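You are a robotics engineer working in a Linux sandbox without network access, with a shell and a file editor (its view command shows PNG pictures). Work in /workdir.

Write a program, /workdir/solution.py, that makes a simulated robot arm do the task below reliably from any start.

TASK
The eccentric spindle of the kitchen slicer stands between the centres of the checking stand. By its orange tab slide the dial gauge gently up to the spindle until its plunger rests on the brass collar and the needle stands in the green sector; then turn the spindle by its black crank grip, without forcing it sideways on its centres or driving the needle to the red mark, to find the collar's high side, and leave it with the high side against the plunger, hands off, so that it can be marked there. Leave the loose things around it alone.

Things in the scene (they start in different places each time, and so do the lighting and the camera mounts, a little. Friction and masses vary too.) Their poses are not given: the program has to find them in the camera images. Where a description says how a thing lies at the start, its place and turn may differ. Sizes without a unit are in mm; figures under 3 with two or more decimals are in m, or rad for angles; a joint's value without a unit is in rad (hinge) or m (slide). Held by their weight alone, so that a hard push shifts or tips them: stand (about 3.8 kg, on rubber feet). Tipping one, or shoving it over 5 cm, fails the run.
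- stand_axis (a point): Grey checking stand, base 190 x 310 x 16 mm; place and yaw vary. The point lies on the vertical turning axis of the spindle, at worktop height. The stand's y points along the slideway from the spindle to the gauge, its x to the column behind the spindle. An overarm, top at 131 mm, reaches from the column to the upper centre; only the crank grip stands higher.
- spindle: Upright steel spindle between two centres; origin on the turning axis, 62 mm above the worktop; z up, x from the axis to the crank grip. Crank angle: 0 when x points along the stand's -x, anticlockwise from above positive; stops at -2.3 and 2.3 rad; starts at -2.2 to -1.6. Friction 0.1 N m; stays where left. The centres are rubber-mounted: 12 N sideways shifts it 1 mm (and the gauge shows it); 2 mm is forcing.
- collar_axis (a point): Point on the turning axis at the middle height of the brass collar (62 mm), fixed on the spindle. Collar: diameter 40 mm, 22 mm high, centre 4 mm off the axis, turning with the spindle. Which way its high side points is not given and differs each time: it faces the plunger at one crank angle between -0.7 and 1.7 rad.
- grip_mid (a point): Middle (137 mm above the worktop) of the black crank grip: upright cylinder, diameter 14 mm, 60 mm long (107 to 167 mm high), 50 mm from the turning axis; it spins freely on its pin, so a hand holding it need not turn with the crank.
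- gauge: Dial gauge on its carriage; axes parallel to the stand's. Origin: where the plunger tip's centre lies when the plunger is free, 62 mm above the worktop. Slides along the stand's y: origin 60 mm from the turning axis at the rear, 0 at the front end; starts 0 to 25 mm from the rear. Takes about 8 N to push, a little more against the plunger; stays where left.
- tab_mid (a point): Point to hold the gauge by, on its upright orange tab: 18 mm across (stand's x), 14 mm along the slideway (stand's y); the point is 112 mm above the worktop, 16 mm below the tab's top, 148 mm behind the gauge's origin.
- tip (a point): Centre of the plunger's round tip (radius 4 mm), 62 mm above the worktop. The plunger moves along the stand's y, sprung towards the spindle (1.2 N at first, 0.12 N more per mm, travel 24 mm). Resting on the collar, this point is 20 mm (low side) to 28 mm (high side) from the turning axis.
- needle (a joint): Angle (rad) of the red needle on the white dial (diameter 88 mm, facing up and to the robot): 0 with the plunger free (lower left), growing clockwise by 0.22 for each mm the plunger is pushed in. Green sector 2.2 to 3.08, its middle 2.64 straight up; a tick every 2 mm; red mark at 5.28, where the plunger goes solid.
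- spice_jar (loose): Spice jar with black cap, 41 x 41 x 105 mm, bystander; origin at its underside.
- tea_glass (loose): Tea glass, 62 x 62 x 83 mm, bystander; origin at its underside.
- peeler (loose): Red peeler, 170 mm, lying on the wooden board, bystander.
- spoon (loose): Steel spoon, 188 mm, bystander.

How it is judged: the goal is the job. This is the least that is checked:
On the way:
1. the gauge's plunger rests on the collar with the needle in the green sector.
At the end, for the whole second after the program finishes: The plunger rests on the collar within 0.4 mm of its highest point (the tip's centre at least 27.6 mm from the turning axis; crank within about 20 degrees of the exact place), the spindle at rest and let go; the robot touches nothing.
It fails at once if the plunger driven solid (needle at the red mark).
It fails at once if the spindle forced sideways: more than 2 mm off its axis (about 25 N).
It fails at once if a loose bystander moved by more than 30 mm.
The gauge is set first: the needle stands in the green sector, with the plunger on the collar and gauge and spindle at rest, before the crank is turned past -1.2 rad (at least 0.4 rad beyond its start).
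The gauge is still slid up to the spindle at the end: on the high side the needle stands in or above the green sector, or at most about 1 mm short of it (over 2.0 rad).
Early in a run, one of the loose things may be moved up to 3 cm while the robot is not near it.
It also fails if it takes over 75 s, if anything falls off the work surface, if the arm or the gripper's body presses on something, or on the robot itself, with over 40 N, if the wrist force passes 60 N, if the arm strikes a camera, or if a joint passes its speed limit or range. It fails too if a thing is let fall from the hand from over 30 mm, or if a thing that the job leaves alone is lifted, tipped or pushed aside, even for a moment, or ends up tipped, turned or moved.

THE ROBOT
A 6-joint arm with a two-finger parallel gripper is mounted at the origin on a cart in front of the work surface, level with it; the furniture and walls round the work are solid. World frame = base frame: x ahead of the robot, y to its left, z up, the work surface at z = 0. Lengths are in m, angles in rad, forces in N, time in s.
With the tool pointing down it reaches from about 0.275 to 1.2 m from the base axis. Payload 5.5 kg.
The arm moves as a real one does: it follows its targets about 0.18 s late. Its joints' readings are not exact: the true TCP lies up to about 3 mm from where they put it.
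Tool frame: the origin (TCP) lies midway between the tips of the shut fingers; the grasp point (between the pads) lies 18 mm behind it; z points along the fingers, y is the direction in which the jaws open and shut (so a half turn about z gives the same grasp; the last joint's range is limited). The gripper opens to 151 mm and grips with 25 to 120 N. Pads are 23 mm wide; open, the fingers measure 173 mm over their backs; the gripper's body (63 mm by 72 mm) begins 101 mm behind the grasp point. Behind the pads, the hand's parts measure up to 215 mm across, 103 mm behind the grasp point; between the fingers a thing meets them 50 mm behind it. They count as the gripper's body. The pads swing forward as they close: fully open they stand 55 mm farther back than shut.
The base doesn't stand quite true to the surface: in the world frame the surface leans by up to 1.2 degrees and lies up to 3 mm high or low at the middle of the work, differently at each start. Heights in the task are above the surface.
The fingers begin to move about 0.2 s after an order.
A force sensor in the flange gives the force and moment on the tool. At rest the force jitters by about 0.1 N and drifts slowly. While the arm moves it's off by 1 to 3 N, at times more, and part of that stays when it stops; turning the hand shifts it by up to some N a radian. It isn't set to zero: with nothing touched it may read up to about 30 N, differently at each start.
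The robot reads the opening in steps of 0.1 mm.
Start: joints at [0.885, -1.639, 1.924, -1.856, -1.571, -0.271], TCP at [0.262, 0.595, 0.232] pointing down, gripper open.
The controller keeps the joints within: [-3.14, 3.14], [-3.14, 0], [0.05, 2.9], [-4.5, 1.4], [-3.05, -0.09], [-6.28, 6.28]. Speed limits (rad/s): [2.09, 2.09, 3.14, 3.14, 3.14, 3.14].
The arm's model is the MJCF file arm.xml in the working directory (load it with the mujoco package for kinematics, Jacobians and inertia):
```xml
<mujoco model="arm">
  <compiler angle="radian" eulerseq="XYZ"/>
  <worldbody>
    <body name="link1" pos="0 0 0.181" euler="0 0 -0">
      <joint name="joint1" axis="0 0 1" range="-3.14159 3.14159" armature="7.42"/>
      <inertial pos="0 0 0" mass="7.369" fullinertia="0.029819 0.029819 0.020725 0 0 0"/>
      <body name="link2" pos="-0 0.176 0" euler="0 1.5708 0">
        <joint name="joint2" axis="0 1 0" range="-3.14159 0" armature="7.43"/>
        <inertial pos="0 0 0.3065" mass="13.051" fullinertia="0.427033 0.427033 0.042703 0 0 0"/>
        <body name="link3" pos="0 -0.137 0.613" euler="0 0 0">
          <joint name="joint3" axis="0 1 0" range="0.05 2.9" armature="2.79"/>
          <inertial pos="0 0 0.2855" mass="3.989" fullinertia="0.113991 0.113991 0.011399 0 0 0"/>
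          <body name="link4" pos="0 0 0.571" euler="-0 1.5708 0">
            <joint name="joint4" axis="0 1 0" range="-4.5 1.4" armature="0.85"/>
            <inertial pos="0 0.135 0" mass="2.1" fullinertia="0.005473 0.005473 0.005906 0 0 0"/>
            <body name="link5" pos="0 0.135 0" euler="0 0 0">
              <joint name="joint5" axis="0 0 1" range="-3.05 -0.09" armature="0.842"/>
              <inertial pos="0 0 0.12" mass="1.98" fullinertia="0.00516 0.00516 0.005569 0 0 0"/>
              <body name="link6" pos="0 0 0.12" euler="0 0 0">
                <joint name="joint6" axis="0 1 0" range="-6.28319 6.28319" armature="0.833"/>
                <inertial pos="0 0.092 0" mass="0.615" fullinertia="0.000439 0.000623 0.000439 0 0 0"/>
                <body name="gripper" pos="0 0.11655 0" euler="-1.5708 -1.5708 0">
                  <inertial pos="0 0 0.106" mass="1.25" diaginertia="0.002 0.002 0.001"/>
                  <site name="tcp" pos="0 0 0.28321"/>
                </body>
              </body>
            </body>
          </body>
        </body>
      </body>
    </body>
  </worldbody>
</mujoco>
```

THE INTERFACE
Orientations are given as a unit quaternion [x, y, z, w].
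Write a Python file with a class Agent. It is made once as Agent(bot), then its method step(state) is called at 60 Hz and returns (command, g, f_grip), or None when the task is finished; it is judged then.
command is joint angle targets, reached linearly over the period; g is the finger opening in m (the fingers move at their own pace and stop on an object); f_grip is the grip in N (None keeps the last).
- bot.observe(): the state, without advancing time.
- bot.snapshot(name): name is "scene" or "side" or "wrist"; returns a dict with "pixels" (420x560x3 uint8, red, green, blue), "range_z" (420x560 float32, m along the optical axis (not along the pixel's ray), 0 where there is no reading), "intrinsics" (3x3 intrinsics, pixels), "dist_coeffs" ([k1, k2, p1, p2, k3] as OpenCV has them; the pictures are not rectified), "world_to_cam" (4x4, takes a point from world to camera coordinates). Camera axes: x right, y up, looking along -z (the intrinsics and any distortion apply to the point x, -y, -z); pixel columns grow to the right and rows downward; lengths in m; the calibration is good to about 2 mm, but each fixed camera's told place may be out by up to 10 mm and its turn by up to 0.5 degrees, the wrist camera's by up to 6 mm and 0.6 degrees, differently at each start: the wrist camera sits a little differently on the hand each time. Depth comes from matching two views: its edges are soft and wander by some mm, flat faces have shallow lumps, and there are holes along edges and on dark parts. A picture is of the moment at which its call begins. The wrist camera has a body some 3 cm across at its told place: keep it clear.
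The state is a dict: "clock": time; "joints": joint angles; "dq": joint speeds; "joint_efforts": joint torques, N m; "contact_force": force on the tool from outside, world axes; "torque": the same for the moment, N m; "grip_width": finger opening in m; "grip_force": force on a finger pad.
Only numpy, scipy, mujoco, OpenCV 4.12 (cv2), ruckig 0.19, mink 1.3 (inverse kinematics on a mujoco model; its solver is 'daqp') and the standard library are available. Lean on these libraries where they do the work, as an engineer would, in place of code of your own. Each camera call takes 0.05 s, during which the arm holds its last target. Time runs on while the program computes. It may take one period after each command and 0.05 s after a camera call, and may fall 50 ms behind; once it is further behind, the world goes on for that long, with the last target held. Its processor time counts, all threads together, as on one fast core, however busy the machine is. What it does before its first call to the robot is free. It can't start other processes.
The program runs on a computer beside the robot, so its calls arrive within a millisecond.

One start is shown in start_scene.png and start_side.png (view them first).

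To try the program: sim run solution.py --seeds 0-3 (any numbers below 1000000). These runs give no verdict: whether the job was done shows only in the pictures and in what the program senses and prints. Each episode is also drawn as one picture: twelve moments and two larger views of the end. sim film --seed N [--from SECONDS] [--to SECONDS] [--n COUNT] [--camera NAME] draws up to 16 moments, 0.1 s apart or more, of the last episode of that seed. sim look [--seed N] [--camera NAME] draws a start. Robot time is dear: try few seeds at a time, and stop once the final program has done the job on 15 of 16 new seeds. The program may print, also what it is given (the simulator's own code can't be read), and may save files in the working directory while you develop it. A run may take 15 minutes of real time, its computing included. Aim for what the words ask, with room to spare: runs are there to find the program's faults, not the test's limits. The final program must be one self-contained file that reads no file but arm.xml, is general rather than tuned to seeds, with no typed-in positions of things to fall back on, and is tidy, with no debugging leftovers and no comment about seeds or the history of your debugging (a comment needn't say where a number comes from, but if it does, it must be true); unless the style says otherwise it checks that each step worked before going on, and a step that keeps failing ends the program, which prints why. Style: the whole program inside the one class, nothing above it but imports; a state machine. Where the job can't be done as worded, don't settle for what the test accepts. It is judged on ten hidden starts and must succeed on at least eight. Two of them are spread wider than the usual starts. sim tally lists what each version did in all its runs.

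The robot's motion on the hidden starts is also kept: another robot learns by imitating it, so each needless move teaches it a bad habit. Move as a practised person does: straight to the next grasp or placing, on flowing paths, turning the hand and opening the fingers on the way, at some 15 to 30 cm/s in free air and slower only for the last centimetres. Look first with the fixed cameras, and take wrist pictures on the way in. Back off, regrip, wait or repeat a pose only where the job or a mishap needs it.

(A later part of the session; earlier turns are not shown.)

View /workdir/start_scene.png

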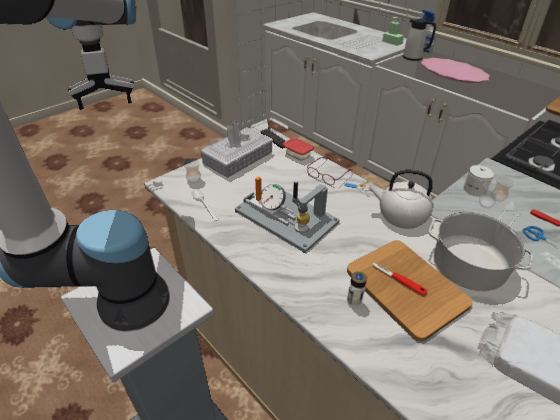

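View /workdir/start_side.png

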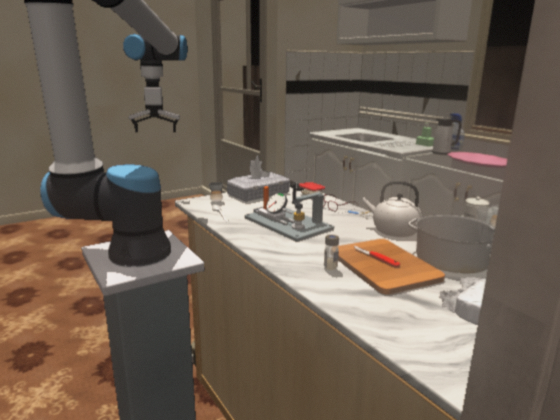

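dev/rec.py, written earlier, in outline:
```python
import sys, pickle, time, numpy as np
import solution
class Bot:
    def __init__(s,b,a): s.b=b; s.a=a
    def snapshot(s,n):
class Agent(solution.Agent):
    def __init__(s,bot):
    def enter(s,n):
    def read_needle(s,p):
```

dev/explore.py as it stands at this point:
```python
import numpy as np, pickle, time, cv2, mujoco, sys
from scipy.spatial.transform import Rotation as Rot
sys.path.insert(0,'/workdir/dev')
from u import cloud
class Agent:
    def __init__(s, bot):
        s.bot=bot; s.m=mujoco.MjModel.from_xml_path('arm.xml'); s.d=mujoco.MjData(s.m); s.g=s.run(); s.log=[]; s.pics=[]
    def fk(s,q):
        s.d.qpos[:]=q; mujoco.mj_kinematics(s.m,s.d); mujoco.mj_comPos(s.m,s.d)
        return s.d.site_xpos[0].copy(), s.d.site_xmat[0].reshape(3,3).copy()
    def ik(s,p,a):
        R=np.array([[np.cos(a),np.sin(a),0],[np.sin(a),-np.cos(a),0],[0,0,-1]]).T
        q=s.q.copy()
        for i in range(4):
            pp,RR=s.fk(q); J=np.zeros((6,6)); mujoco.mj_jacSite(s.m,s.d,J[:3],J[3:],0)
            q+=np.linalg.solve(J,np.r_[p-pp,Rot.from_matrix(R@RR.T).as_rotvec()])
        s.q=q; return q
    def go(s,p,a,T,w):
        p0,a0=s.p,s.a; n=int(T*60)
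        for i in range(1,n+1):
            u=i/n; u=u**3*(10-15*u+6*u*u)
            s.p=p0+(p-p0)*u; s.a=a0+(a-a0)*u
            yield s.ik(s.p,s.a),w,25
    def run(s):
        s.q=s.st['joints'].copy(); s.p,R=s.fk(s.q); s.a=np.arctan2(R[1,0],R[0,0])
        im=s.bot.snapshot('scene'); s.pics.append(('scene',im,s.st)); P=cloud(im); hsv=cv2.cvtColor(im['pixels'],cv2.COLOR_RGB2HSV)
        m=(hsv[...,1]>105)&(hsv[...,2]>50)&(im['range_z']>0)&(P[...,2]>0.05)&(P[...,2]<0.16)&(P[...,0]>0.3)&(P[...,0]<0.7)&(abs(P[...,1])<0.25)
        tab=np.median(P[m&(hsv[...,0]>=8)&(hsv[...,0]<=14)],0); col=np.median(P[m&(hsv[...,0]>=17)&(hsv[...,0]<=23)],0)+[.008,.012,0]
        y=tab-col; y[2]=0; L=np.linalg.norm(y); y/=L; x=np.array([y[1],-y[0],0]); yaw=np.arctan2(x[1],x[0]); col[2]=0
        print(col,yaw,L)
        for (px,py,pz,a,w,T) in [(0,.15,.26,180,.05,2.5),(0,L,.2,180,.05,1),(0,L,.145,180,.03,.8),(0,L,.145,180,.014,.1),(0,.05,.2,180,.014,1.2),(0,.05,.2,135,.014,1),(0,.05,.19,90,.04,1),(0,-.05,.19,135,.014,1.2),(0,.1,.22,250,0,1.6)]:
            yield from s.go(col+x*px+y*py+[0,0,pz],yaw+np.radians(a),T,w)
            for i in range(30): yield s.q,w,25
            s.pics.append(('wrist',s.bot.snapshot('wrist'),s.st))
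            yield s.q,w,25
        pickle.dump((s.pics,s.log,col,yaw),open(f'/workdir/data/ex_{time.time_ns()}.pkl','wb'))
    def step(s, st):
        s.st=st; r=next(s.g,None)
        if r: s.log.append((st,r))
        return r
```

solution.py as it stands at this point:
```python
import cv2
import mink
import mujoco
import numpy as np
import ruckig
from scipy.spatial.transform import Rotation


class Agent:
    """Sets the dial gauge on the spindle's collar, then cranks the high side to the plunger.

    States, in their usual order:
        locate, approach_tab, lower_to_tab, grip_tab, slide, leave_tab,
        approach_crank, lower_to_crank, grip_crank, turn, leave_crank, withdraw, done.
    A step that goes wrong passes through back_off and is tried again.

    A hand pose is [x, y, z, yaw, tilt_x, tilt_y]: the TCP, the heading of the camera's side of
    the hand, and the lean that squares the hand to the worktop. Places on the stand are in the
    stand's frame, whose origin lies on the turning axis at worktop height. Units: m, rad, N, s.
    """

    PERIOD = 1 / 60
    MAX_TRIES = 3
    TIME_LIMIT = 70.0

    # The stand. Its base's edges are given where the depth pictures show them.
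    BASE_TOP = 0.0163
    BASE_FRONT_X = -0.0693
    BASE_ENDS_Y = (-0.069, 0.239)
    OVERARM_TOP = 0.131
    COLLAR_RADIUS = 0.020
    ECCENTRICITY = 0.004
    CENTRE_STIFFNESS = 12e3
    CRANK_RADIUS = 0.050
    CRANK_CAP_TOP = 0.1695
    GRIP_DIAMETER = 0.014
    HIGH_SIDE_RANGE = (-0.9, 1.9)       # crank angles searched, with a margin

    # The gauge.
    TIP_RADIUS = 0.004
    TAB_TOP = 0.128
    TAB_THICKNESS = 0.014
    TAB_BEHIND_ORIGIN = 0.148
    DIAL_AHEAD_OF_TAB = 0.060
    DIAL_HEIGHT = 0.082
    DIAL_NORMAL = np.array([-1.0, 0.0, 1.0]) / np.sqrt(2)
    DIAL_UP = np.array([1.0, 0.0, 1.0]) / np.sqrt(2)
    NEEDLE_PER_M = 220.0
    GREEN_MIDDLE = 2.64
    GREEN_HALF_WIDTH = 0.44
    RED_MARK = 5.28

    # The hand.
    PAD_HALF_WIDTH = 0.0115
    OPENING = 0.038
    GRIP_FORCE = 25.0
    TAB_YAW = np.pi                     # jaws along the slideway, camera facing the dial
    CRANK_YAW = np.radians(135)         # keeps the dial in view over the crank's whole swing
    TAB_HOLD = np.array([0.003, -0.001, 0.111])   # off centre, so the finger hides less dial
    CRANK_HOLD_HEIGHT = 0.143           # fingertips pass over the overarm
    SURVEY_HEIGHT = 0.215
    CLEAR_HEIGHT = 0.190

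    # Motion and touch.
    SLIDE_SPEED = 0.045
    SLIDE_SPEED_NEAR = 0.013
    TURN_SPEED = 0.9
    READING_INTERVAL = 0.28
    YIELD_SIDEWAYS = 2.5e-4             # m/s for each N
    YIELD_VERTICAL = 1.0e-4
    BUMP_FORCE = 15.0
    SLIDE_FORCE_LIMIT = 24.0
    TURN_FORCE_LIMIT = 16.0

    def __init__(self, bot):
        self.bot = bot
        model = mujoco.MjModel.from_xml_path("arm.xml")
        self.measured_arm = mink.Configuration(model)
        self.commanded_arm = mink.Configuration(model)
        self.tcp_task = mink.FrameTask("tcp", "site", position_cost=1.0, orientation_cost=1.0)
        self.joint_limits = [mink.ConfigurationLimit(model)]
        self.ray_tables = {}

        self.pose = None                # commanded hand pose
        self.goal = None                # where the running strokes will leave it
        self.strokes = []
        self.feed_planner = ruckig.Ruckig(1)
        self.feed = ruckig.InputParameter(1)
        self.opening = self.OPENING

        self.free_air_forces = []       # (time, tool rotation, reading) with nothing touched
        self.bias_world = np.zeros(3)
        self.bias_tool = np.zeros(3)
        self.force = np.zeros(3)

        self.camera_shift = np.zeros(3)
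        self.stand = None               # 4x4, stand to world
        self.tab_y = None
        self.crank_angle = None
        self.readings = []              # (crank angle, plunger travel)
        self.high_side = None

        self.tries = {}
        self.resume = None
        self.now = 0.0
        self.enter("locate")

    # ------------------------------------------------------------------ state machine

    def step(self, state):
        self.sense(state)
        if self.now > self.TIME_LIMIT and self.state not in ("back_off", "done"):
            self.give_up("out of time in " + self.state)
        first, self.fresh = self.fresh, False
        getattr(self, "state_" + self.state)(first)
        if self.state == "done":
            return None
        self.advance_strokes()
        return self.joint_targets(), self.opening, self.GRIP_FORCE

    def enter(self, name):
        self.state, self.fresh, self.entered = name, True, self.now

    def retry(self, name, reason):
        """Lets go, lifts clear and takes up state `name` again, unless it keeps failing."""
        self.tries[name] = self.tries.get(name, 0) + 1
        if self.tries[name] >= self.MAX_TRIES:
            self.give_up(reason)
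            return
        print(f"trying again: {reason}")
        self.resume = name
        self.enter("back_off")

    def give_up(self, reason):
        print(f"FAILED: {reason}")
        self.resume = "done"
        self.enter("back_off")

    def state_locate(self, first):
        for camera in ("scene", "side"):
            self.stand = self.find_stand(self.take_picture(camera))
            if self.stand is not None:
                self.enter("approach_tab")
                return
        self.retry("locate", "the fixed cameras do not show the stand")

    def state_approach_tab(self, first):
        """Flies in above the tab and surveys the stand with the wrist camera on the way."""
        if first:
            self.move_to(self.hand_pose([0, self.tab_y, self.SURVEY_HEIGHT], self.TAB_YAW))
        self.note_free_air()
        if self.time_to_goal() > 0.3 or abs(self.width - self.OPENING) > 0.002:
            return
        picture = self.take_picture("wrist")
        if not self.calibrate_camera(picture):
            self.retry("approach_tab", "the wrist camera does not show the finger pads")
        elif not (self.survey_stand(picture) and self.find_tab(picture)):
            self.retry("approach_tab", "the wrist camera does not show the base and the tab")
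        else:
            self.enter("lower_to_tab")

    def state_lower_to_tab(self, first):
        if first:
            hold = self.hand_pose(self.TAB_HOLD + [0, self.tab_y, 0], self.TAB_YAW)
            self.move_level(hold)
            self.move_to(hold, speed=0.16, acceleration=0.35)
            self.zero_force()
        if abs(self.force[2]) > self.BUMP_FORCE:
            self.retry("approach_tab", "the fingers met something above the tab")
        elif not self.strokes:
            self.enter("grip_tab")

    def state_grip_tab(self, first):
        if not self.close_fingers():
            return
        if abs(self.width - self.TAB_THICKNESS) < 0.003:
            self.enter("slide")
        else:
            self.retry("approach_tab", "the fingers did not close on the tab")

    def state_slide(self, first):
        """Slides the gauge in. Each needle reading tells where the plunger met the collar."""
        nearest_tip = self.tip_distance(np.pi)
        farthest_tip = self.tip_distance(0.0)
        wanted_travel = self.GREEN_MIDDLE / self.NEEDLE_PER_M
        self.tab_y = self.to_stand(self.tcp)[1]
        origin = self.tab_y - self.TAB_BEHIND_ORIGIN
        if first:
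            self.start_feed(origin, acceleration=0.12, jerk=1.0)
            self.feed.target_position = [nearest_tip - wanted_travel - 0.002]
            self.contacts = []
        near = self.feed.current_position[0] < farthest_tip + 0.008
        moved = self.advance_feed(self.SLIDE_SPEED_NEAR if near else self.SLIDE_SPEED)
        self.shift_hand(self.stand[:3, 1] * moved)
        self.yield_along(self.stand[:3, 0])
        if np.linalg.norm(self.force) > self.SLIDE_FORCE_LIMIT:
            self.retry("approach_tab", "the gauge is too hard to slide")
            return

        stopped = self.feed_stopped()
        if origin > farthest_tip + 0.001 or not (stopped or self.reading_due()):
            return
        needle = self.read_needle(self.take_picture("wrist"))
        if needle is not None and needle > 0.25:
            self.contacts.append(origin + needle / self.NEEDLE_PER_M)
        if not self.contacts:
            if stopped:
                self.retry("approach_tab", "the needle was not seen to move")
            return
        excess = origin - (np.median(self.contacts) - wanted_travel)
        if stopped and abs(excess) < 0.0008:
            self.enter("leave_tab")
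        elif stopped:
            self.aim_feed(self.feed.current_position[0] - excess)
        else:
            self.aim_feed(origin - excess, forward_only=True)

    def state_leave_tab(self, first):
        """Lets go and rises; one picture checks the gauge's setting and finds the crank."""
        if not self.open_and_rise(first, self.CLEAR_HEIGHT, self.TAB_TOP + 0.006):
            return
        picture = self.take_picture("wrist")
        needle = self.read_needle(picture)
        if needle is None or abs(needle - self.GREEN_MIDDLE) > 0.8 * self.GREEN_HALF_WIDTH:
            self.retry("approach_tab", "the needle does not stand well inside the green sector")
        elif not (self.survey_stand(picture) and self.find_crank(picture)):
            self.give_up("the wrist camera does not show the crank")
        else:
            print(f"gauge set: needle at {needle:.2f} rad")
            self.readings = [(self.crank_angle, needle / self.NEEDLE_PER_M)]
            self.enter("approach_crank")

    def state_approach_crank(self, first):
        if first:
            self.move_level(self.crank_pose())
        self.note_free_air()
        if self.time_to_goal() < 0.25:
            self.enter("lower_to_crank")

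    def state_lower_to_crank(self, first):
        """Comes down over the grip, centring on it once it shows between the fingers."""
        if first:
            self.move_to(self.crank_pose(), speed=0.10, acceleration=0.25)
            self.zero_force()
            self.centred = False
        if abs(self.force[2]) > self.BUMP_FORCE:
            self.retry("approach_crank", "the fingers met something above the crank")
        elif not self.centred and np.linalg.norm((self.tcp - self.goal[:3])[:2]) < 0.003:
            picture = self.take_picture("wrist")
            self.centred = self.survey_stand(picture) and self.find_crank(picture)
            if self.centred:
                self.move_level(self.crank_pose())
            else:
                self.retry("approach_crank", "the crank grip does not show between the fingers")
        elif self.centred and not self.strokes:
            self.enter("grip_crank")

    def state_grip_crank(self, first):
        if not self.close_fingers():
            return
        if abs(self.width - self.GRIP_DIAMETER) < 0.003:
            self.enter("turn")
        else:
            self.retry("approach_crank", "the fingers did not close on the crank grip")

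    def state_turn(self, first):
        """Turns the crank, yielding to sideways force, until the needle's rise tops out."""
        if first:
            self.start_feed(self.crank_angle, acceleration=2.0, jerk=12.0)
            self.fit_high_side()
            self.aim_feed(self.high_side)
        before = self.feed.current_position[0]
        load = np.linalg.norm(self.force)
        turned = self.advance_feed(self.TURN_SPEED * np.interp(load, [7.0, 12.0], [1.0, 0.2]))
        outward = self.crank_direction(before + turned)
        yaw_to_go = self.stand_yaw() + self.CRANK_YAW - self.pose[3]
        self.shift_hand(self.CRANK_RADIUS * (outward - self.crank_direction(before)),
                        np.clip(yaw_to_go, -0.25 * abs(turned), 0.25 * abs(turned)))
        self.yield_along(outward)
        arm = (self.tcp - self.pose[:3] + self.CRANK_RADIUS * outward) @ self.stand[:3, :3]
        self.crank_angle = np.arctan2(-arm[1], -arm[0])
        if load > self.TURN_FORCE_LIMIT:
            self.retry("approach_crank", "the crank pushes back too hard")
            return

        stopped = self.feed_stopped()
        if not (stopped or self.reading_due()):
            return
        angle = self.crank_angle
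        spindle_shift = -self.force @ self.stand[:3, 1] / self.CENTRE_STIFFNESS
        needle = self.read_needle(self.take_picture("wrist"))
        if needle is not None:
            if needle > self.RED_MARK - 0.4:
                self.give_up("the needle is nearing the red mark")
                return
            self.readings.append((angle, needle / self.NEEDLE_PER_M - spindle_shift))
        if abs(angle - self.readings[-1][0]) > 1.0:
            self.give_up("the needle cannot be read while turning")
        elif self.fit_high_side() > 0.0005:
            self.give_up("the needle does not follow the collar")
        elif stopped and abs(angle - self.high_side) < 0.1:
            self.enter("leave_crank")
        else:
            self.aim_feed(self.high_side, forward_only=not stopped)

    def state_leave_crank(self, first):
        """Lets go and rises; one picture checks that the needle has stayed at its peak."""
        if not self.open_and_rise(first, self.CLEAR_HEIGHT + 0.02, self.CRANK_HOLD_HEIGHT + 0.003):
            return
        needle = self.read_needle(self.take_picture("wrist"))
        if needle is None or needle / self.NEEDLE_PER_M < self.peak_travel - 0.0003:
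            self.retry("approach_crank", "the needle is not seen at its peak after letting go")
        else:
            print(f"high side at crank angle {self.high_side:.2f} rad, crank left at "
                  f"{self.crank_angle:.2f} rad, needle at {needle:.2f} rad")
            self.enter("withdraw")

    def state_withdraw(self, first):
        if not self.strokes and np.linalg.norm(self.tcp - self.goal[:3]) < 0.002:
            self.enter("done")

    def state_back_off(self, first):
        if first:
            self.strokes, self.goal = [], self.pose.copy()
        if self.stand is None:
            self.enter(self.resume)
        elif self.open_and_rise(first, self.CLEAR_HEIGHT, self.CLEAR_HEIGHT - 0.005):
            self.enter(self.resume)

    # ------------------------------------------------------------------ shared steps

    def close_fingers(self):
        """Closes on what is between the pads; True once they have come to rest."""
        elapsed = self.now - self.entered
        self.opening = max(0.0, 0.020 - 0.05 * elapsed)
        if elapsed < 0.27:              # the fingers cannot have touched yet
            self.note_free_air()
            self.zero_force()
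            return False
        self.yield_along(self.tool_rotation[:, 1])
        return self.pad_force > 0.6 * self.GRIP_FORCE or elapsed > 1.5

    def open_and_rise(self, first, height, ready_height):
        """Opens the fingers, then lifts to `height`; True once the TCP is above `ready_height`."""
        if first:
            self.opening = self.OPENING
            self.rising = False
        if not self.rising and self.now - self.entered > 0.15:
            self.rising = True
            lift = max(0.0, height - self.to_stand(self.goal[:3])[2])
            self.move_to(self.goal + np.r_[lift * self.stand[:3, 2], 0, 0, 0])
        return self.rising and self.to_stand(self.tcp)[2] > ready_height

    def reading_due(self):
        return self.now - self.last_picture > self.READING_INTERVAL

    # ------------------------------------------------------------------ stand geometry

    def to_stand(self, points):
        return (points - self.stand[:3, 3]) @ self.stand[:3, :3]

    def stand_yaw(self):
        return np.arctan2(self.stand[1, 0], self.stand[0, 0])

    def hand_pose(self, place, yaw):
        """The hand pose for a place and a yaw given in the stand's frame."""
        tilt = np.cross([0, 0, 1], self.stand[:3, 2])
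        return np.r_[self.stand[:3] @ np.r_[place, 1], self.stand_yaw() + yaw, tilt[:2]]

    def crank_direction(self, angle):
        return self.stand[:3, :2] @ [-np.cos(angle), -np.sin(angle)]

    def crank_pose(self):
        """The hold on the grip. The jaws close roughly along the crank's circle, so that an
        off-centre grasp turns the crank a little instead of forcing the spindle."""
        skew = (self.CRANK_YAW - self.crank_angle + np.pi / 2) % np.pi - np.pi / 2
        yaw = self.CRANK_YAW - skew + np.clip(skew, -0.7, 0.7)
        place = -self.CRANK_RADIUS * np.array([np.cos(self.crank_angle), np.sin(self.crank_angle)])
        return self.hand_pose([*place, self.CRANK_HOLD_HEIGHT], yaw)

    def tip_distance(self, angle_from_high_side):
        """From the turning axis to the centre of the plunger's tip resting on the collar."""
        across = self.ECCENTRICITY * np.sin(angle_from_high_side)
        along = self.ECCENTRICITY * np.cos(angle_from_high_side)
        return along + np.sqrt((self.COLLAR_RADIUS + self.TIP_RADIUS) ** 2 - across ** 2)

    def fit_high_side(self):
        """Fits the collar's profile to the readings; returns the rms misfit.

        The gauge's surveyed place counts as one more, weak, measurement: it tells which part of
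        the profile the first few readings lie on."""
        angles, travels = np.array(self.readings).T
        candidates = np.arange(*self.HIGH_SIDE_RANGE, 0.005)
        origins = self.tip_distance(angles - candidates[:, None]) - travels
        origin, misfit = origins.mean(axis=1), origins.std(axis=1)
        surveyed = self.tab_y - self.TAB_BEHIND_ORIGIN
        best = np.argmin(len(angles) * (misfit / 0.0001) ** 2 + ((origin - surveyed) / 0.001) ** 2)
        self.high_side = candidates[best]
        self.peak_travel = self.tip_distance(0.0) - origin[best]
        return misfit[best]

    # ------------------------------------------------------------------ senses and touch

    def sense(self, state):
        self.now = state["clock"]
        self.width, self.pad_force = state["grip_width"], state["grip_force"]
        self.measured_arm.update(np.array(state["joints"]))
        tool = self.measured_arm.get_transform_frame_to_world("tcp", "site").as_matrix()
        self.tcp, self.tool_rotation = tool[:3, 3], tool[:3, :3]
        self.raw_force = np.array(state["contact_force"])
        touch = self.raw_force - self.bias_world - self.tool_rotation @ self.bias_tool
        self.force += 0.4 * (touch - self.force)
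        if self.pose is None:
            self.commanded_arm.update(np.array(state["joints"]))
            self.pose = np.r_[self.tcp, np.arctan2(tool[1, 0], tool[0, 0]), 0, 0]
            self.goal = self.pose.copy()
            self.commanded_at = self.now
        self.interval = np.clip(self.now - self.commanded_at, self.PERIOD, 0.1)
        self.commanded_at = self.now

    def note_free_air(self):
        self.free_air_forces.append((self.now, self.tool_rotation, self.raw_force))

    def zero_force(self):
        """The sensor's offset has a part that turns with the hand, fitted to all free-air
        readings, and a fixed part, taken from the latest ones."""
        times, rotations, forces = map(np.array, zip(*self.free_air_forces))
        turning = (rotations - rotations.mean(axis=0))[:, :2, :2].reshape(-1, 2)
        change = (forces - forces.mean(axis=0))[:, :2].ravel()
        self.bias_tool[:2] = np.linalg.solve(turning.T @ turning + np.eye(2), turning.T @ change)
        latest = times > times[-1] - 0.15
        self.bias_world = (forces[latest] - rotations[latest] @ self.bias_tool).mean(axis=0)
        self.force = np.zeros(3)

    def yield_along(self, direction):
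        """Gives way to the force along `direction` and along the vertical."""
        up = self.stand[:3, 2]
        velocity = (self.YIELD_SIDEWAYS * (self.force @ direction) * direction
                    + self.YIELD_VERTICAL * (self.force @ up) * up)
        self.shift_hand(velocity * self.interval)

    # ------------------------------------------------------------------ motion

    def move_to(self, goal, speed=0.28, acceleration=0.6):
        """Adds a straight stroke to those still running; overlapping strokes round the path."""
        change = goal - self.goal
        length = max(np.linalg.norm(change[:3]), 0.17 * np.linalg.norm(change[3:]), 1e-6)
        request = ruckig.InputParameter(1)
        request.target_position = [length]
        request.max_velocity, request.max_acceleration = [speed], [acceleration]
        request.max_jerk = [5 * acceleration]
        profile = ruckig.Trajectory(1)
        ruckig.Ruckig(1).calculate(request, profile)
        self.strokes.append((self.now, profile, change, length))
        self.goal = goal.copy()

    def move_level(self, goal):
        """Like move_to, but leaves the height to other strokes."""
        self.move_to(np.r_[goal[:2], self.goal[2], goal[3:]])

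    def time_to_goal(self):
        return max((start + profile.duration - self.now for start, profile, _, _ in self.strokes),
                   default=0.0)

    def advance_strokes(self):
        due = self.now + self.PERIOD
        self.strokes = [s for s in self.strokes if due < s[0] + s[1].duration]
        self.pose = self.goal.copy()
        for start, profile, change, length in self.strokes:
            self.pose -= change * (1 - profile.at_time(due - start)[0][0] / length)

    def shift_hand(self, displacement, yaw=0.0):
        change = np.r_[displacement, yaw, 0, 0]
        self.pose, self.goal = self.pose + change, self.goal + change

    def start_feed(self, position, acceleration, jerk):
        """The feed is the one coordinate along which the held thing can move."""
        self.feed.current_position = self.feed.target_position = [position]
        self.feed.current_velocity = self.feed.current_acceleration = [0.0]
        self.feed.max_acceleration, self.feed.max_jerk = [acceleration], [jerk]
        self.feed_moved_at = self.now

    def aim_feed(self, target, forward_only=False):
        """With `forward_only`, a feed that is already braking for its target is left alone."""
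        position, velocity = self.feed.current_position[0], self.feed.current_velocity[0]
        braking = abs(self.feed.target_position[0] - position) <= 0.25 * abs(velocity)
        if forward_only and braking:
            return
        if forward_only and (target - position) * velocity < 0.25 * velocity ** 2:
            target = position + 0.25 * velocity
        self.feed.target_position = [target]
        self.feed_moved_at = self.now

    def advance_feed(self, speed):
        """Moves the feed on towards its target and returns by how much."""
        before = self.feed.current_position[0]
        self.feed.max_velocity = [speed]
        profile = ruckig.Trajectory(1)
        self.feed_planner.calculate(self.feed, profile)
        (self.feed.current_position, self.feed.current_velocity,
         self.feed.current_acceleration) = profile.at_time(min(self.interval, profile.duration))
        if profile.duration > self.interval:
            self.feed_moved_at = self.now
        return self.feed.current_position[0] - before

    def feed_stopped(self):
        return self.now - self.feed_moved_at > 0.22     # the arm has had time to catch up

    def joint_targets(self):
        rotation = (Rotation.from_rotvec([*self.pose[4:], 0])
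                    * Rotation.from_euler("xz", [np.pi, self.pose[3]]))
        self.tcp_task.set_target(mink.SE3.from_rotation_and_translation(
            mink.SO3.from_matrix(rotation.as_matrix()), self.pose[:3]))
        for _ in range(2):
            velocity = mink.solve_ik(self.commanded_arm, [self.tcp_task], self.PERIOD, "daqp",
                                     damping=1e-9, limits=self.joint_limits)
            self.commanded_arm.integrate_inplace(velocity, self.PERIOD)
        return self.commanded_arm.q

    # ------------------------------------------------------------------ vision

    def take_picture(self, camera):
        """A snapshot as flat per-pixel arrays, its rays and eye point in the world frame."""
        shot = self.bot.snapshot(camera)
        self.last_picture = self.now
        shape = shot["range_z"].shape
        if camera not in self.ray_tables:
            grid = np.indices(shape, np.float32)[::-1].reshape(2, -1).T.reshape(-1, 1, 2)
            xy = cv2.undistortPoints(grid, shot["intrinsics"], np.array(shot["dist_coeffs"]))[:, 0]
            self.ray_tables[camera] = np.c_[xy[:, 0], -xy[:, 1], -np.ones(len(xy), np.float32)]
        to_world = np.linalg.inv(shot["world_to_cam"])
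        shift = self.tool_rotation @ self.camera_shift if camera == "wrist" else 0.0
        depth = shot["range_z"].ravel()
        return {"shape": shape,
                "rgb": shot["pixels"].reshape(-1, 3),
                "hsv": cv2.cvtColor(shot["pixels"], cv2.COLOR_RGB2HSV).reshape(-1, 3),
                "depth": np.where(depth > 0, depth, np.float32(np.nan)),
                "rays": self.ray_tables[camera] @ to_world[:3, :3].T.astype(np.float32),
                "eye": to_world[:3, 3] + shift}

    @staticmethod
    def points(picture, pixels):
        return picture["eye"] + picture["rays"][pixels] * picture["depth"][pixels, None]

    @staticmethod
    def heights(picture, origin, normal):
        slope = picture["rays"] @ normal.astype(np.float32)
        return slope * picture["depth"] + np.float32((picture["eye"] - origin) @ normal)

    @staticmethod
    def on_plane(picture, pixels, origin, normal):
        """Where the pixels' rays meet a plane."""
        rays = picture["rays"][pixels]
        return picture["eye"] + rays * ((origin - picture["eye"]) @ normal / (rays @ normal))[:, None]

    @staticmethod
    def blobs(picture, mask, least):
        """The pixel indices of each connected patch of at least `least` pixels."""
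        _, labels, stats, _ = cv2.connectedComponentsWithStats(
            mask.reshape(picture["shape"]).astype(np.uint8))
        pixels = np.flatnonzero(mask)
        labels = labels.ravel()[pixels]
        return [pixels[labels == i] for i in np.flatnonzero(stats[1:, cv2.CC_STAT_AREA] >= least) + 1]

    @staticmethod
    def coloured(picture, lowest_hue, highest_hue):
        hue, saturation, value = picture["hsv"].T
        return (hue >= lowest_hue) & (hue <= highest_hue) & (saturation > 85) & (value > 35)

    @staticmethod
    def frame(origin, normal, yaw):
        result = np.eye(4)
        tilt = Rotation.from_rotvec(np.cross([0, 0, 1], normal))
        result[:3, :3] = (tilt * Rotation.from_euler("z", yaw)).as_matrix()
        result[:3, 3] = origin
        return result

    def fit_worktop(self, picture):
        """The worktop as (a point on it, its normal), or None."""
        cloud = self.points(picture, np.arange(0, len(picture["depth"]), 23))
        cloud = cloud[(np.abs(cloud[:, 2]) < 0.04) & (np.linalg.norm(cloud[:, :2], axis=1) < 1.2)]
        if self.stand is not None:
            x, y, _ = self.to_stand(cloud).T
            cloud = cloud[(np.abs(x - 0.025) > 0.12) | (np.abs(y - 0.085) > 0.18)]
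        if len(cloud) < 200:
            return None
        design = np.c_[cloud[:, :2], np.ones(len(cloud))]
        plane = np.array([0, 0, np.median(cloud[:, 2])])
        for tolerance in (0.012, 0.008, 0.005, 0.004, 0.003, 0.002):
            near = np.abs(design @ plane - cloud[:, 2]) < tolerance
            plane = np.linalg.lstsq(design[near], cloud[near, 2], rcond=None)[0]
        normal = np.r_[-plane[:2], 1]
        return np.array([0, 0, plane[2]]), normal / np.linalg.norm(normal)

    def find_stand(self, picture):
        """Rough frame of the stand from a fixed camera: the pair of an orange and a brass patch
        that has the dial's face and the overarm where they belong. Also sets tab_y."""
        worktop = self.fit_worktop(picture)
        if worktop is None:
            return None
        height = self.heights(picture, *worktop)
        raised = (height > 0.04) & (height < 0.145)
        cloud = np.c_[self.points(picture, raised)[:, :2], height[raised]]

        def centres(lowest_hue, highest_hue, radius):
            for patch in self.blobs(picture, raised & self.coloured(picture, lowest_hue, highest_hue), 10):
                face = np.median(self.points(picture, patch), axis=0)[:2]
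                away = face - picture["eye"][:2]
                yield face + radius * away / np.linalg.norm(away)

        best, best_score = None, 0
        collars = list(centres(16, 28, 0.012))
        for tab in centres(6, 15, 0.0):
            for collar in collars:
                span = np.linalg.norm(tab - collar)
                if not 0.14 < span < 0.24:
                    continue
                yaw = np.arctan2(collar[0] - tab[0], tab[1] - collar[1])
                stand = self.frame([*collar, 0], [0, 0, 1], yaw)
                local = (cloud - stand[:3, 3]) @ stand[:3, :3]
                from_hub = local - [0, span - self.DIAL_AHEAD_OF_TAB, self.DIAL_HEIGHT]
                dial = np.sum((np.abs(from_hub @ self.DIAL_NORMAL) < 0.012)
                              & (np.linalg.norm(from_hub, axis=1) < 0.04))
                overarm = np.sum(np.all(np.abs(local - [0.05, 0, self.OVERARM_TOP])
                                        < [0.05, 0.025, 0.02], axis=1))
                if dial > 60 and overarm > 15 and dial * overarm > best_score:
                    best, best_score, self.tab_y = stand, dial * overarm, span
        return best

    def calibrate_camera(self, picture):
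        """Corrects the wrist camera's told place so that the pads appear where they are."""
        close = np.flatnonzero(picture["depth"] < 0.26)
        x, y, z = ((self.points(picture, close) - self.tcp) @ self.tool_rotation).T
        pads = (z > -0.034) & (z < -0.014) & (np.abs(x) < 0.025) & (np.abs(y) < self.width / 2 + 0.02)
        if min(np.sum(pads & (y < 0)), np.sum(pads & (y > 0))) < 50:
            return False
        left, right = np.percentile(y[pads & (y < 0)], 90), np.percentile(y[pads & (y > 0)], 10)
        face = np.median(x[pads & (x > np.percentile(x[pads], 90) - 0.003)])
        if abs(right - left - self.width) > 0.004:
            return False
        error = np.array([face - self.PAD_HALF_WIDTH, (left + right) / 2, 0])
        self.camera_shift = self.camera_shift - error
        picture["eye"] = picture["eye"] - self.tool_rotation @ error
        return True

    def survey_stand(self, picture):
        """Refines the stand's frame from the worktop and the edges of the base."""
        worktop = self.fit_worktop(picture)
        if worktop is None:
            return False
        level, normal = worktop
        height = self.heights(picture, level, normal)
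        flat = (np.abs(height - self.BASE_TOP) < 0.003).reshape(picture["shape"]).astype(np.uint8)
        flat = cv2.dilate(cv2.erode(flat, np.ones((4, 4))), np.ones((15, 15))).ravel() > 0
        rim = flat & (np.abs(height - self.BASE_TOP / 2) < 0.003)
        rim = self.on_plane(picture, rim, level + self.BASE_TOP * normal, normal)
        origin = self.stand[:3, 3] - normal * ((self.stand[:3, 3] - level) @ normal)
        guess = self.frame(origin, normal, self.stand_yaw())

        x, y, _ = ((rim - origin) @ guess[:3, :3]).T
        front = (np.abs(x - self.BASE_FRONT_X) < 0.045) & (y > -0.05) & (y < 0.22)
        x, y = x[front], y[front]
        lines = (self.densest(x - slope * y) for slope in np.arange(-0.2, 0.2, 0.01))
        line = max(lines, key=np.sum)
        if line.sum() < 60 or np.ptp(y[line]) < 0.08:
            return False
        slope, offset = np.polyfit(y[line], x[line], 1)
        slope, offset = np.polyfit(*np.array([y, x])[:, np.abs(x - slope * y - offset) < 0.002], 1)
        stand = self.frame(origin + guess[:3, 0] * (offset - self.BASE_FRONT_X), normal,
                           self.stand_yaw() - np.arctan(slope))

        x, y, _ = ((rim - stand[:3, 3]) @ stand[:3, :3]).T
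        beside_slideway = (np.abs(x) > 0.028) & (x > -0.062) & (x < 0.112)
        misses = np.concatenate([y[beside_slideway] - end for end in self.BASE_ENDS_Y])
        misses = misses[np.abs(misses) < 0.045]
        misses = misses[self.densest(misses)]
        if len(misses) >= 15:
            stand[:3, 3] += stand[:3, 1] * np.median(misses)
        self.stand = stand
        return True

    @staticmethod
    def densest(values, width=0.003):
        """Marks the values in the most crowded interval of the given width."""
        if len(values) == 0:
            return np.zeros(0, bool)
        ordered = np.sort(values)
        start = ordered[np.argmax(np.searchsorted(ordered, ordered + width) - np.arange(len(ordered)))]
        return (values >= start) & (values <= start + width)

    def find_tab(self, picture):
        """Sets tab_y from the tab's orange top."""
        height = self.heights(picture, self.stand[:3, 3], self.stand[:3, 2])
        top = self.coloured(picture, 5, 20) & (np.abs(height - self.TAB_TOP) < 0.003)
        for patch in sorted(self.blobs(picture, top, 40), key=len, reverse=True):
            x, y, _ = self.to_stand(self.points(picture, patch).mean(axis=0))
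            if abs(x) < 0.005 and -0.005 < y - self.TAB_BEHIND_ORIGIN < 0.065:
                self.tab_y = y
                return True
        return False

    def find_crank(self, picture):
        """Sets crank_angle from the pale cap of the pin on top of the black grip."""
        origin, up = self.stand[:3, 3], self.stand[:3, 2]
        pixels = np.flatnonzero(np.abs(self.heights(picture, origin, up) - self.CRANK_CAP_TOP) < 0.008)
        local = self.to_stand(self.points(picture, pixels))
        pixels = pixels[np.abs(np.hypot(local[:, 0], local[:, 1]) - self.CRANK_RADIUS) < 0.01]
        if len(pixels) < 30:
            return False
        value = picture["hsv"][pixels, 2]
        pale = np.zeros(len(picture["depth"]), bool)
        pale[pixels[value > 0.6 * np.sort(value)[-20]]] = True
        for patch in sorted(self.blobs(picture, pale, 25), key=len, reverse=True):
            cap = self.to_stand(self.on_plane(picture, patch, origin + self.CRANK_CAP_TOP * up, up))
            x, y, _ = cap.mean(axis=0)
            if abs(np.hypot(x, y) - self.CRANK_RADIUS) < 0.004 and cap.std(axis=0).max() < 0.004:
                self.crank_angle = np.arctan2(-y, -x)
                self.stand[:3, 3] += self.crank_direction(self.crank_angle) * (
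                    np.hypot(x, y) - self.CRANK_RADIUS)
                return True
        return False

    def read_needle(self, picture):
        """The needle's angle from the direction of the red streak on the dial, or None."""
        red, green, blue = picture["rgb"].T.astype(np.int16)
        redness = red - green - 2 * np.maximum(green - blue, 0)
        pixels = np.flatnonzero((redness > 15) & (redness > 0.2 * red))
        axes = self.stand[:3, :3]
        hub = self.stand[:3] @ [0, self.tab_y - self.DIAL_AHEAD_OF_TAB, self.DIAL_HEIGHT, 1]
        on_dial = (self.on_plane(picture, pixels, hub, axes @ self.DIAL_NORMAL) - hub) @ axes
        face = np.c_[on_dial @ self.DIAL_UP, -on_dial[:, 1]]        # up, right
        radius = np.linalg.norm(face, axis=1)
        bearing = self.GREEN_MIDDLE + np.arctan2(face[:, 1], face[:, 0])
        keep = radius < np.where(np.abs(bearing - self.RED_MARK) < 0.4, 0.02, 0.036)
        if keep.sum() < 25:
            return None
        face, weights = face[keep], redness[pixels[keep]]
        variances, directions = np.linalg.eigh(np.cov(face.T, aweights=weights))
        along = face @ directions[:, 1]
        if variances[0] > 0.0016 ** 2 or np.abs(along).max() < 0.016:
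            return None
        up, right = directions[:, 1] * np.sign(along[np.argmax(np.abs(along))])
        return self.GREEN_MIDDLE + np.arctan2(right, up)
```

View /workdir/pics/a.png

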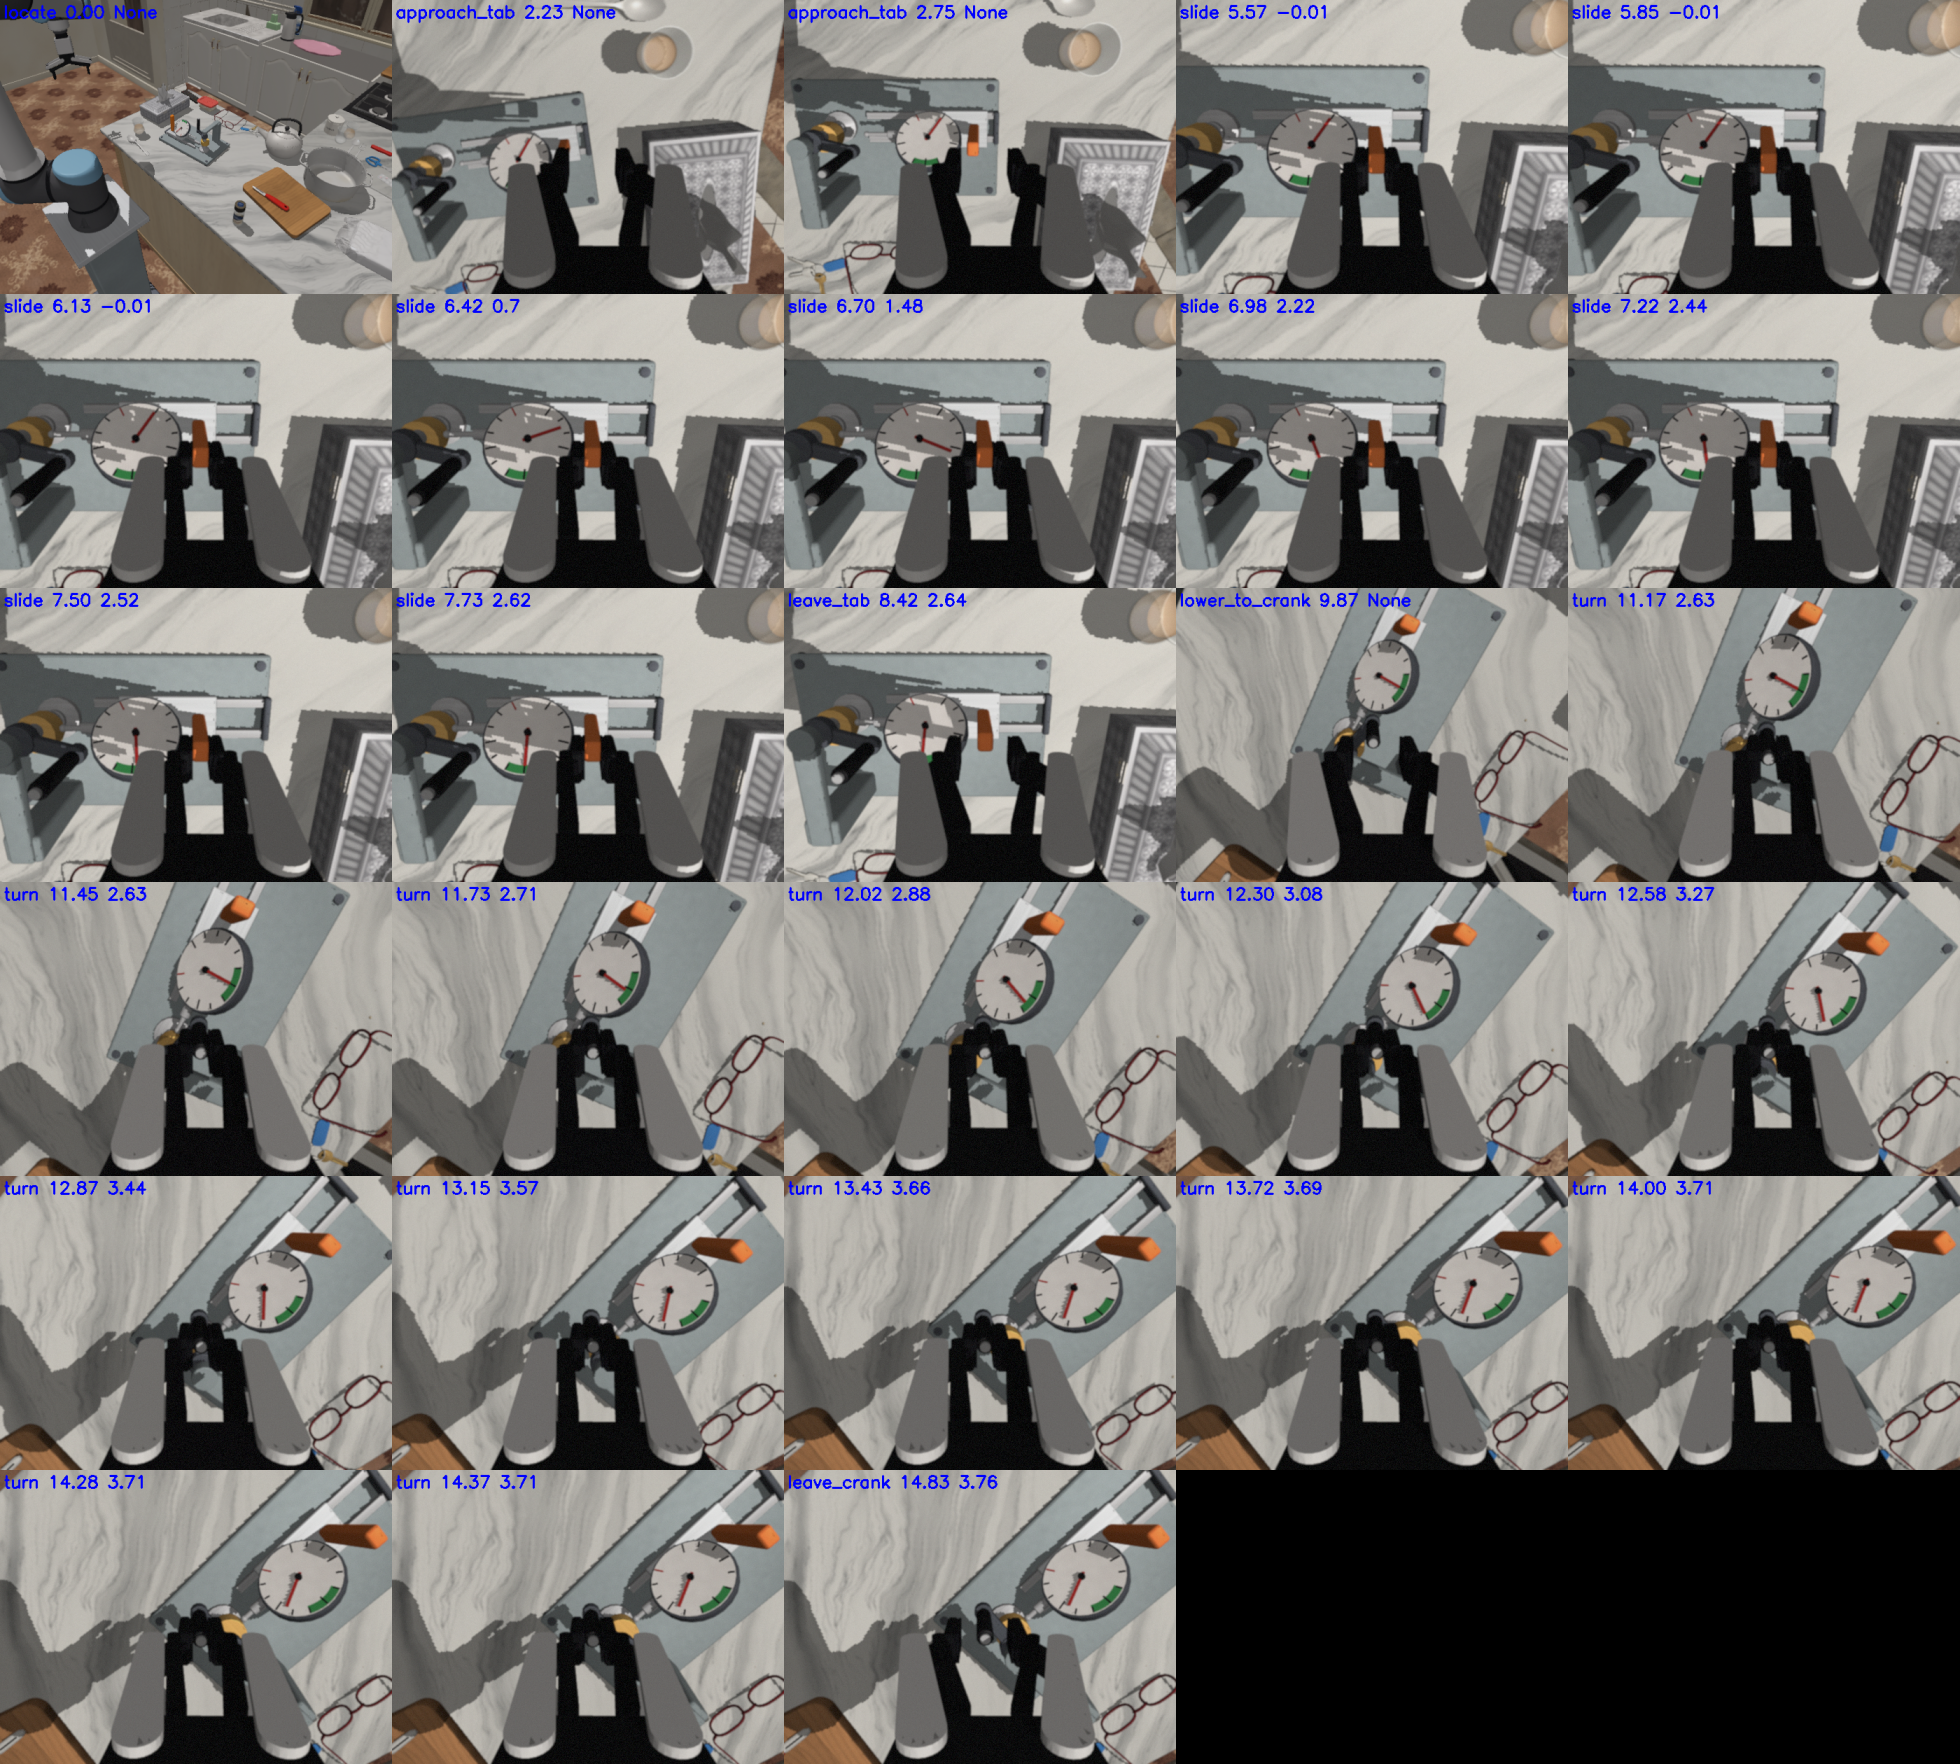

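```bash
cd /workdir; python - <<'E'
s=open('solution.py').read()
def rep(a,b):
    global s
    assert s.count(a)==1,a
    s=s.replace(a,b)
i=s.index('    def state_approach_tab');j=s.index('    def state_grip_tab')
s=s[:i]+'''    def state_approach_tab(self, first):
        """Flies in above the tab and surveys the stand with the wrist camera on the way."""
        if first:
            self.move_to(self.hand_pose([0, self.tab_y, self.SURVEY_HEIGHT], self.TAB_YAW))
            self.surveyed = False
        self.note_free_air()
        if self.time_to_goal() > 0.3 or abs(self.width - self.OPENING) > 0.002:
            return
        if self.surveyed:
            self.enter("lower_to_tab")
            return
        picture = self.take_picture("wrist")
        self.surveyed = self.calibrate_camera(picture) and self.survey_stand(picture)
        if self.surveyed:
            self.move_level(self.tab_pose())
        else:
            self.retry("approach_tab", "the wrist camera does not show the pads and the stand")

    def state_lower_to_tab(self, first):
        trouble = self.lower_onto(first, self.tab_pose, self.find_tab, speed=0.15)
        if trouble:
            self.retry("approach_tab", "at the tab, " + trouble)
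        elif self.centred and not self.strokes:
            self.enter("grip_tab")

'''+s[j:]
i=s.index('    def state_lower_to_crank');j=s.index('    def state_grip_crank')
s=s[:i]+'''    def state_lower_to_crank(self, first):
        trouble = self.lower_onto(first, self.crank_pose, self.find_crank, speed=0.10)
        if trouble:
            self.retry("approach_crank", "at the crank grip, " + trouble)
        elif self.centred and not self.strokes:
            self.enter("grip_crank")

'''+s[j:]
rep('''    def close_fingers(self):
''','''    def lower_onto(self, first, hold_pose, find, speed):
        """Comes down over a handle, centring on it as soon as it shows between the fingers.
        Returns what has gone wrong, if anything."""
        if first:
            self.move_to(hold_pose(), speed, acceleration=2.5 * speed)
            self.zero_force()
            self.centred = False
        if abs(self.force[2]) > self.BUMP_FORCE:
            return "the fingers met something on the way down"
        off_centre = self.to_stand(self.tcp)[:2] - self.to_stand(self.goal[:3])[:2]
        if not self.centred and (np.linalg.norm(off_centre) < 0.004 or self.now - self.entered > 0.4):
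            picture = self.take_picture("wrist")
            self.centred = self.survey_stand(picture) and find(picture)
            if not self.centred:
                return "the wrist camera does not show it between the fingers"
            self.move_level(hold_pose())
        return None

    def close_fingers(self):
''')
rep('''    def crank_direction(self''','''    def tab_pose(self):
        return self.hand_pose(self.TAB_HOLD + [0, self.tab_y, 0], self.TAB_YAW)

    def crank_direction(self''')
rep('''        """Like move_to, but leaves the height to other strokes."""
        self.move_to(np.r_[goal[:2], self.goal[2], goal[3:]])''','''        """Like move_to, but keeps the height above the worktop."""
        up = self.stand[:3, 2]
        self.move_to(np.r_[goal[:3] + up * ((self.goal[:3] - goal[:3]) @ up), goal[3:]])''')
i=s.index('    def find_tab');j=s.index('    def find_crank')
s=s[:i]+'''    def find_tab(self, picture):
        """Sets tab_y from the tab's orange top, provided that all of it is in view."""
        height = self.heights(picture, self.stand[:3, 3], self.stand[:3, 2])
        top = self.coloured(picture, 5, 20) & (np.abs(height - self.TAB_TOP) < 0.003)
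        for patch in self.blobs(picture, top, 100):
            low, high = np.percentile(self.to_stand(self.points(picture, patch))[:, :2], [2, 98], axis=0)
            x, y = (low + high) / 2
            whole = np.all(np.abs(high - low - [self.TAB_WIDTH, self.TAB_THICKNESS]) < 0.005)
            if whole and abs(x) < 0.004 and -0.005 < y - self.TAB_BEHIND_ORIGIN < 0.065:
                self.tab_y = y
                return True
        return False

'''+s[j:]
rep("    TAB_THICKNESS = 0.014\n","    TAB_WIDTH = 0.018\n    TAB_THICKNESS = 0.014\n")
rep("    OPENING = 0.038\n","    ARM_STIFFNESS = 12e3\n    OPENING = 0.038\n")
rep('''        if stopped and abs(excess) < 0.0008:
            self.enter("leave_tab")
        elif stopped:
            self.aim_feed(self.feed.current_position[0] - excess)
        else:
            self.aim_feed(origin - excess, forward_only=True)''','''        if stopped and abs(excess) < 0.001:
            self.enter("leave_tab")
        elif stopped:
            self.aim_feed(self.feed.current_position[0] - excess)
        else:
            self.amend_feed(origin - excess - self.force @ self.stand[:3, 1] / self.ARM_STIFFNESS)''')
rep('''        else:
            self.aim_feed(self.high_side, forward_only=not stopped)''','''        elif stopped:
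            self.aim_feed(self.feed.current_position[0] + self.high_side - angle)
        else:
            self.amend_feed(self.high_side)''')
i=s.index('    def aim_feed');j=s.index('    def advance_feed')
s=s[:i]+'''    def aim_feed(self, target):
        self.feed.target_position = [target]
        self.feed_moved_at = self.now

    def amend_feed(self, target):
        """Moves the target of a running feed without making it dither or turn back."""
        position, velocity = self.feed.current_position[0], self.feed.current_velocity[0]
        heading = np.sign(self.feed.target_position[0] - position)
        braking = 0.33 * abs(velocity)
        if abs(self.feed.target_position[0] - position) > braking + 1e-6:
            self.aim_feed(position + heading * max(heading * (target - position), braking))

'''+s[j:]
rep("farthest_tip + 0.008","farthest_tip + 0.006")
rep("SLIDE_SPEED_NEAR = 0.013","SLIDE_SPEED_NEAR = 0.015")
open('solution.py','w').write(s)
E
cat > dev/sweep.py <<'E'
import sys; sys.path.insert(0,'/workdir/dev')
import rec
class Agent(rec.Agent):
    def fit_high_side(s):
        r=super().fit_high_side(); s.high_side=2.05; s.peak_travel=0; return r
E
sim run dev/sweep.py --seeds 1,3,4
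```

```text
seed 1: ran (17.58 s, 0.07 s of it while the program computed)
  peaks (forces smoothed over 0.04 s; joint_speed as a share of its limit): {'wrist_N': 12.31, 'joint_speed': 0.6}
  printed:
    gauge set: needle at 2.53 rad
    high side at crank angle 2.05 rad, crank left at 2.04 rad, needle at 3.44 rad
    locate@0.00 approach_tab@0.00 lower_to_tab@2.47 grip_tab@3.77 slide@4.17 leave_tab@6.20 approach_crank@6.90 lower_to_crank@8.20 grip_crank@9.32 turn@9.72 leave_crank@15.07 withdraw@15.55 done@16.22
      grip_tab [1.2 5.  6. ]  slide [ 4.6 10.7 10.1]  leave_tab [ 1.6 10.8  3.6]  grip_crank [1.7 1.  1.5]  turn [4.5 4.6 4.2]  leave_crank [2.8 1.3 2.5]
     shift [2.4 5.2 0. ] b [-1.6  2.8  0. ] maxcpu 0.046 stand [ 0.517 -0.107  0.002] 21.2
     th0 -2.03 misfit mm 0.068 peak 0
    /workdir/data/run_1799216503782999318.pkl
seed 3: ran (18.8 s)
  peaks (forces smoothed over 0.04 s; joint_speed as a share of its limit): {'wrist_N': 11.48, 'joint_speed': 0.45}
  printed:
    gauge set: needle at 2.79 rad
    high side at crank angle 2.05 rad, crank left at 2.04 rad, needle at 3.69 rad
    locate@0.00 approach_tab@0.00 lower_to_tab@3.18 grip_tab@4.47 slide@4.87 leave_tab@7.27 approach_crank@7.97 lower_to_crank@9.33 grip_crank@10.45 turn@10.85 leave_crank@16.35 withdraw@16.82 done@17.50
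      grip_tab [2.6 7.3 5.2]  slide [ 5.1 11.2  9.2]  leave_tab [ 1.3 10.7  4. ]  grip_crank [1.8 0.7 1.4]  turn [7.1 4.6 3.3]  leave_crank [2.6 1.2 2. ]
     shift [-0.9  1.1  0. ] b [ 0.9 -0.2  0. ] maxcpu 0.062 stand [ 0.547 -0.164  0.003] -24.4
     th0 -2.14 misfit mm 0.114 peak 0
    /workdir/data/run_1799216506331192328.pkl
seed 4: ran (17.6 s)
  peaks (forces smoothed over 0.04 s; joint_speed as a share of its limit): {'wrist_N': 11.95, 'joint_speed': 0.49}
  printed:
    gauge set: needle at 2.58 rad
    high side at crank angle 2.05 rad, crank left at 2.04 rad, needle at 3.58 rad
    locate@0.00 approach_tab@0.00 lower_to_tab@2.70 grip_tab@4.03 slide@4.43 leave_tab@6.58 approach_crank@7.28 lower_to_crank@8.47 grip_crank@9.58 turn@9.98 leave_crank@15.17 withdraw@15.63 done@16.30
      grip_tab [2.7 7.2 7.3]  slide [ 5.1 11.5  9.4]  leave_tab [ 1.2 11.7  2.6]  grip_crank [1.5 1.  1.4]  turn [5.  4.9 3.3]  leave_crank [2.6 1.9 3.1]
     shift [-0.9  1.1  0. ] b [-2.3 -1.7  0. ] maxcpu 0.061 stand [ 0.552 -0.084 -0.002] -2.2
     th0 -1.85 misfit mm 0.052 peak 0
    /workdir/data/run_1799216508683940347.pkl
seed 1 drawn, picture: /workdir/pics/film_12_1.png
seed 3 drawn, picture: /workdir/pics/film_12_3.png
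seed 4 drawn, picture: /workdir/pics/film_12_4.png
3 run
```

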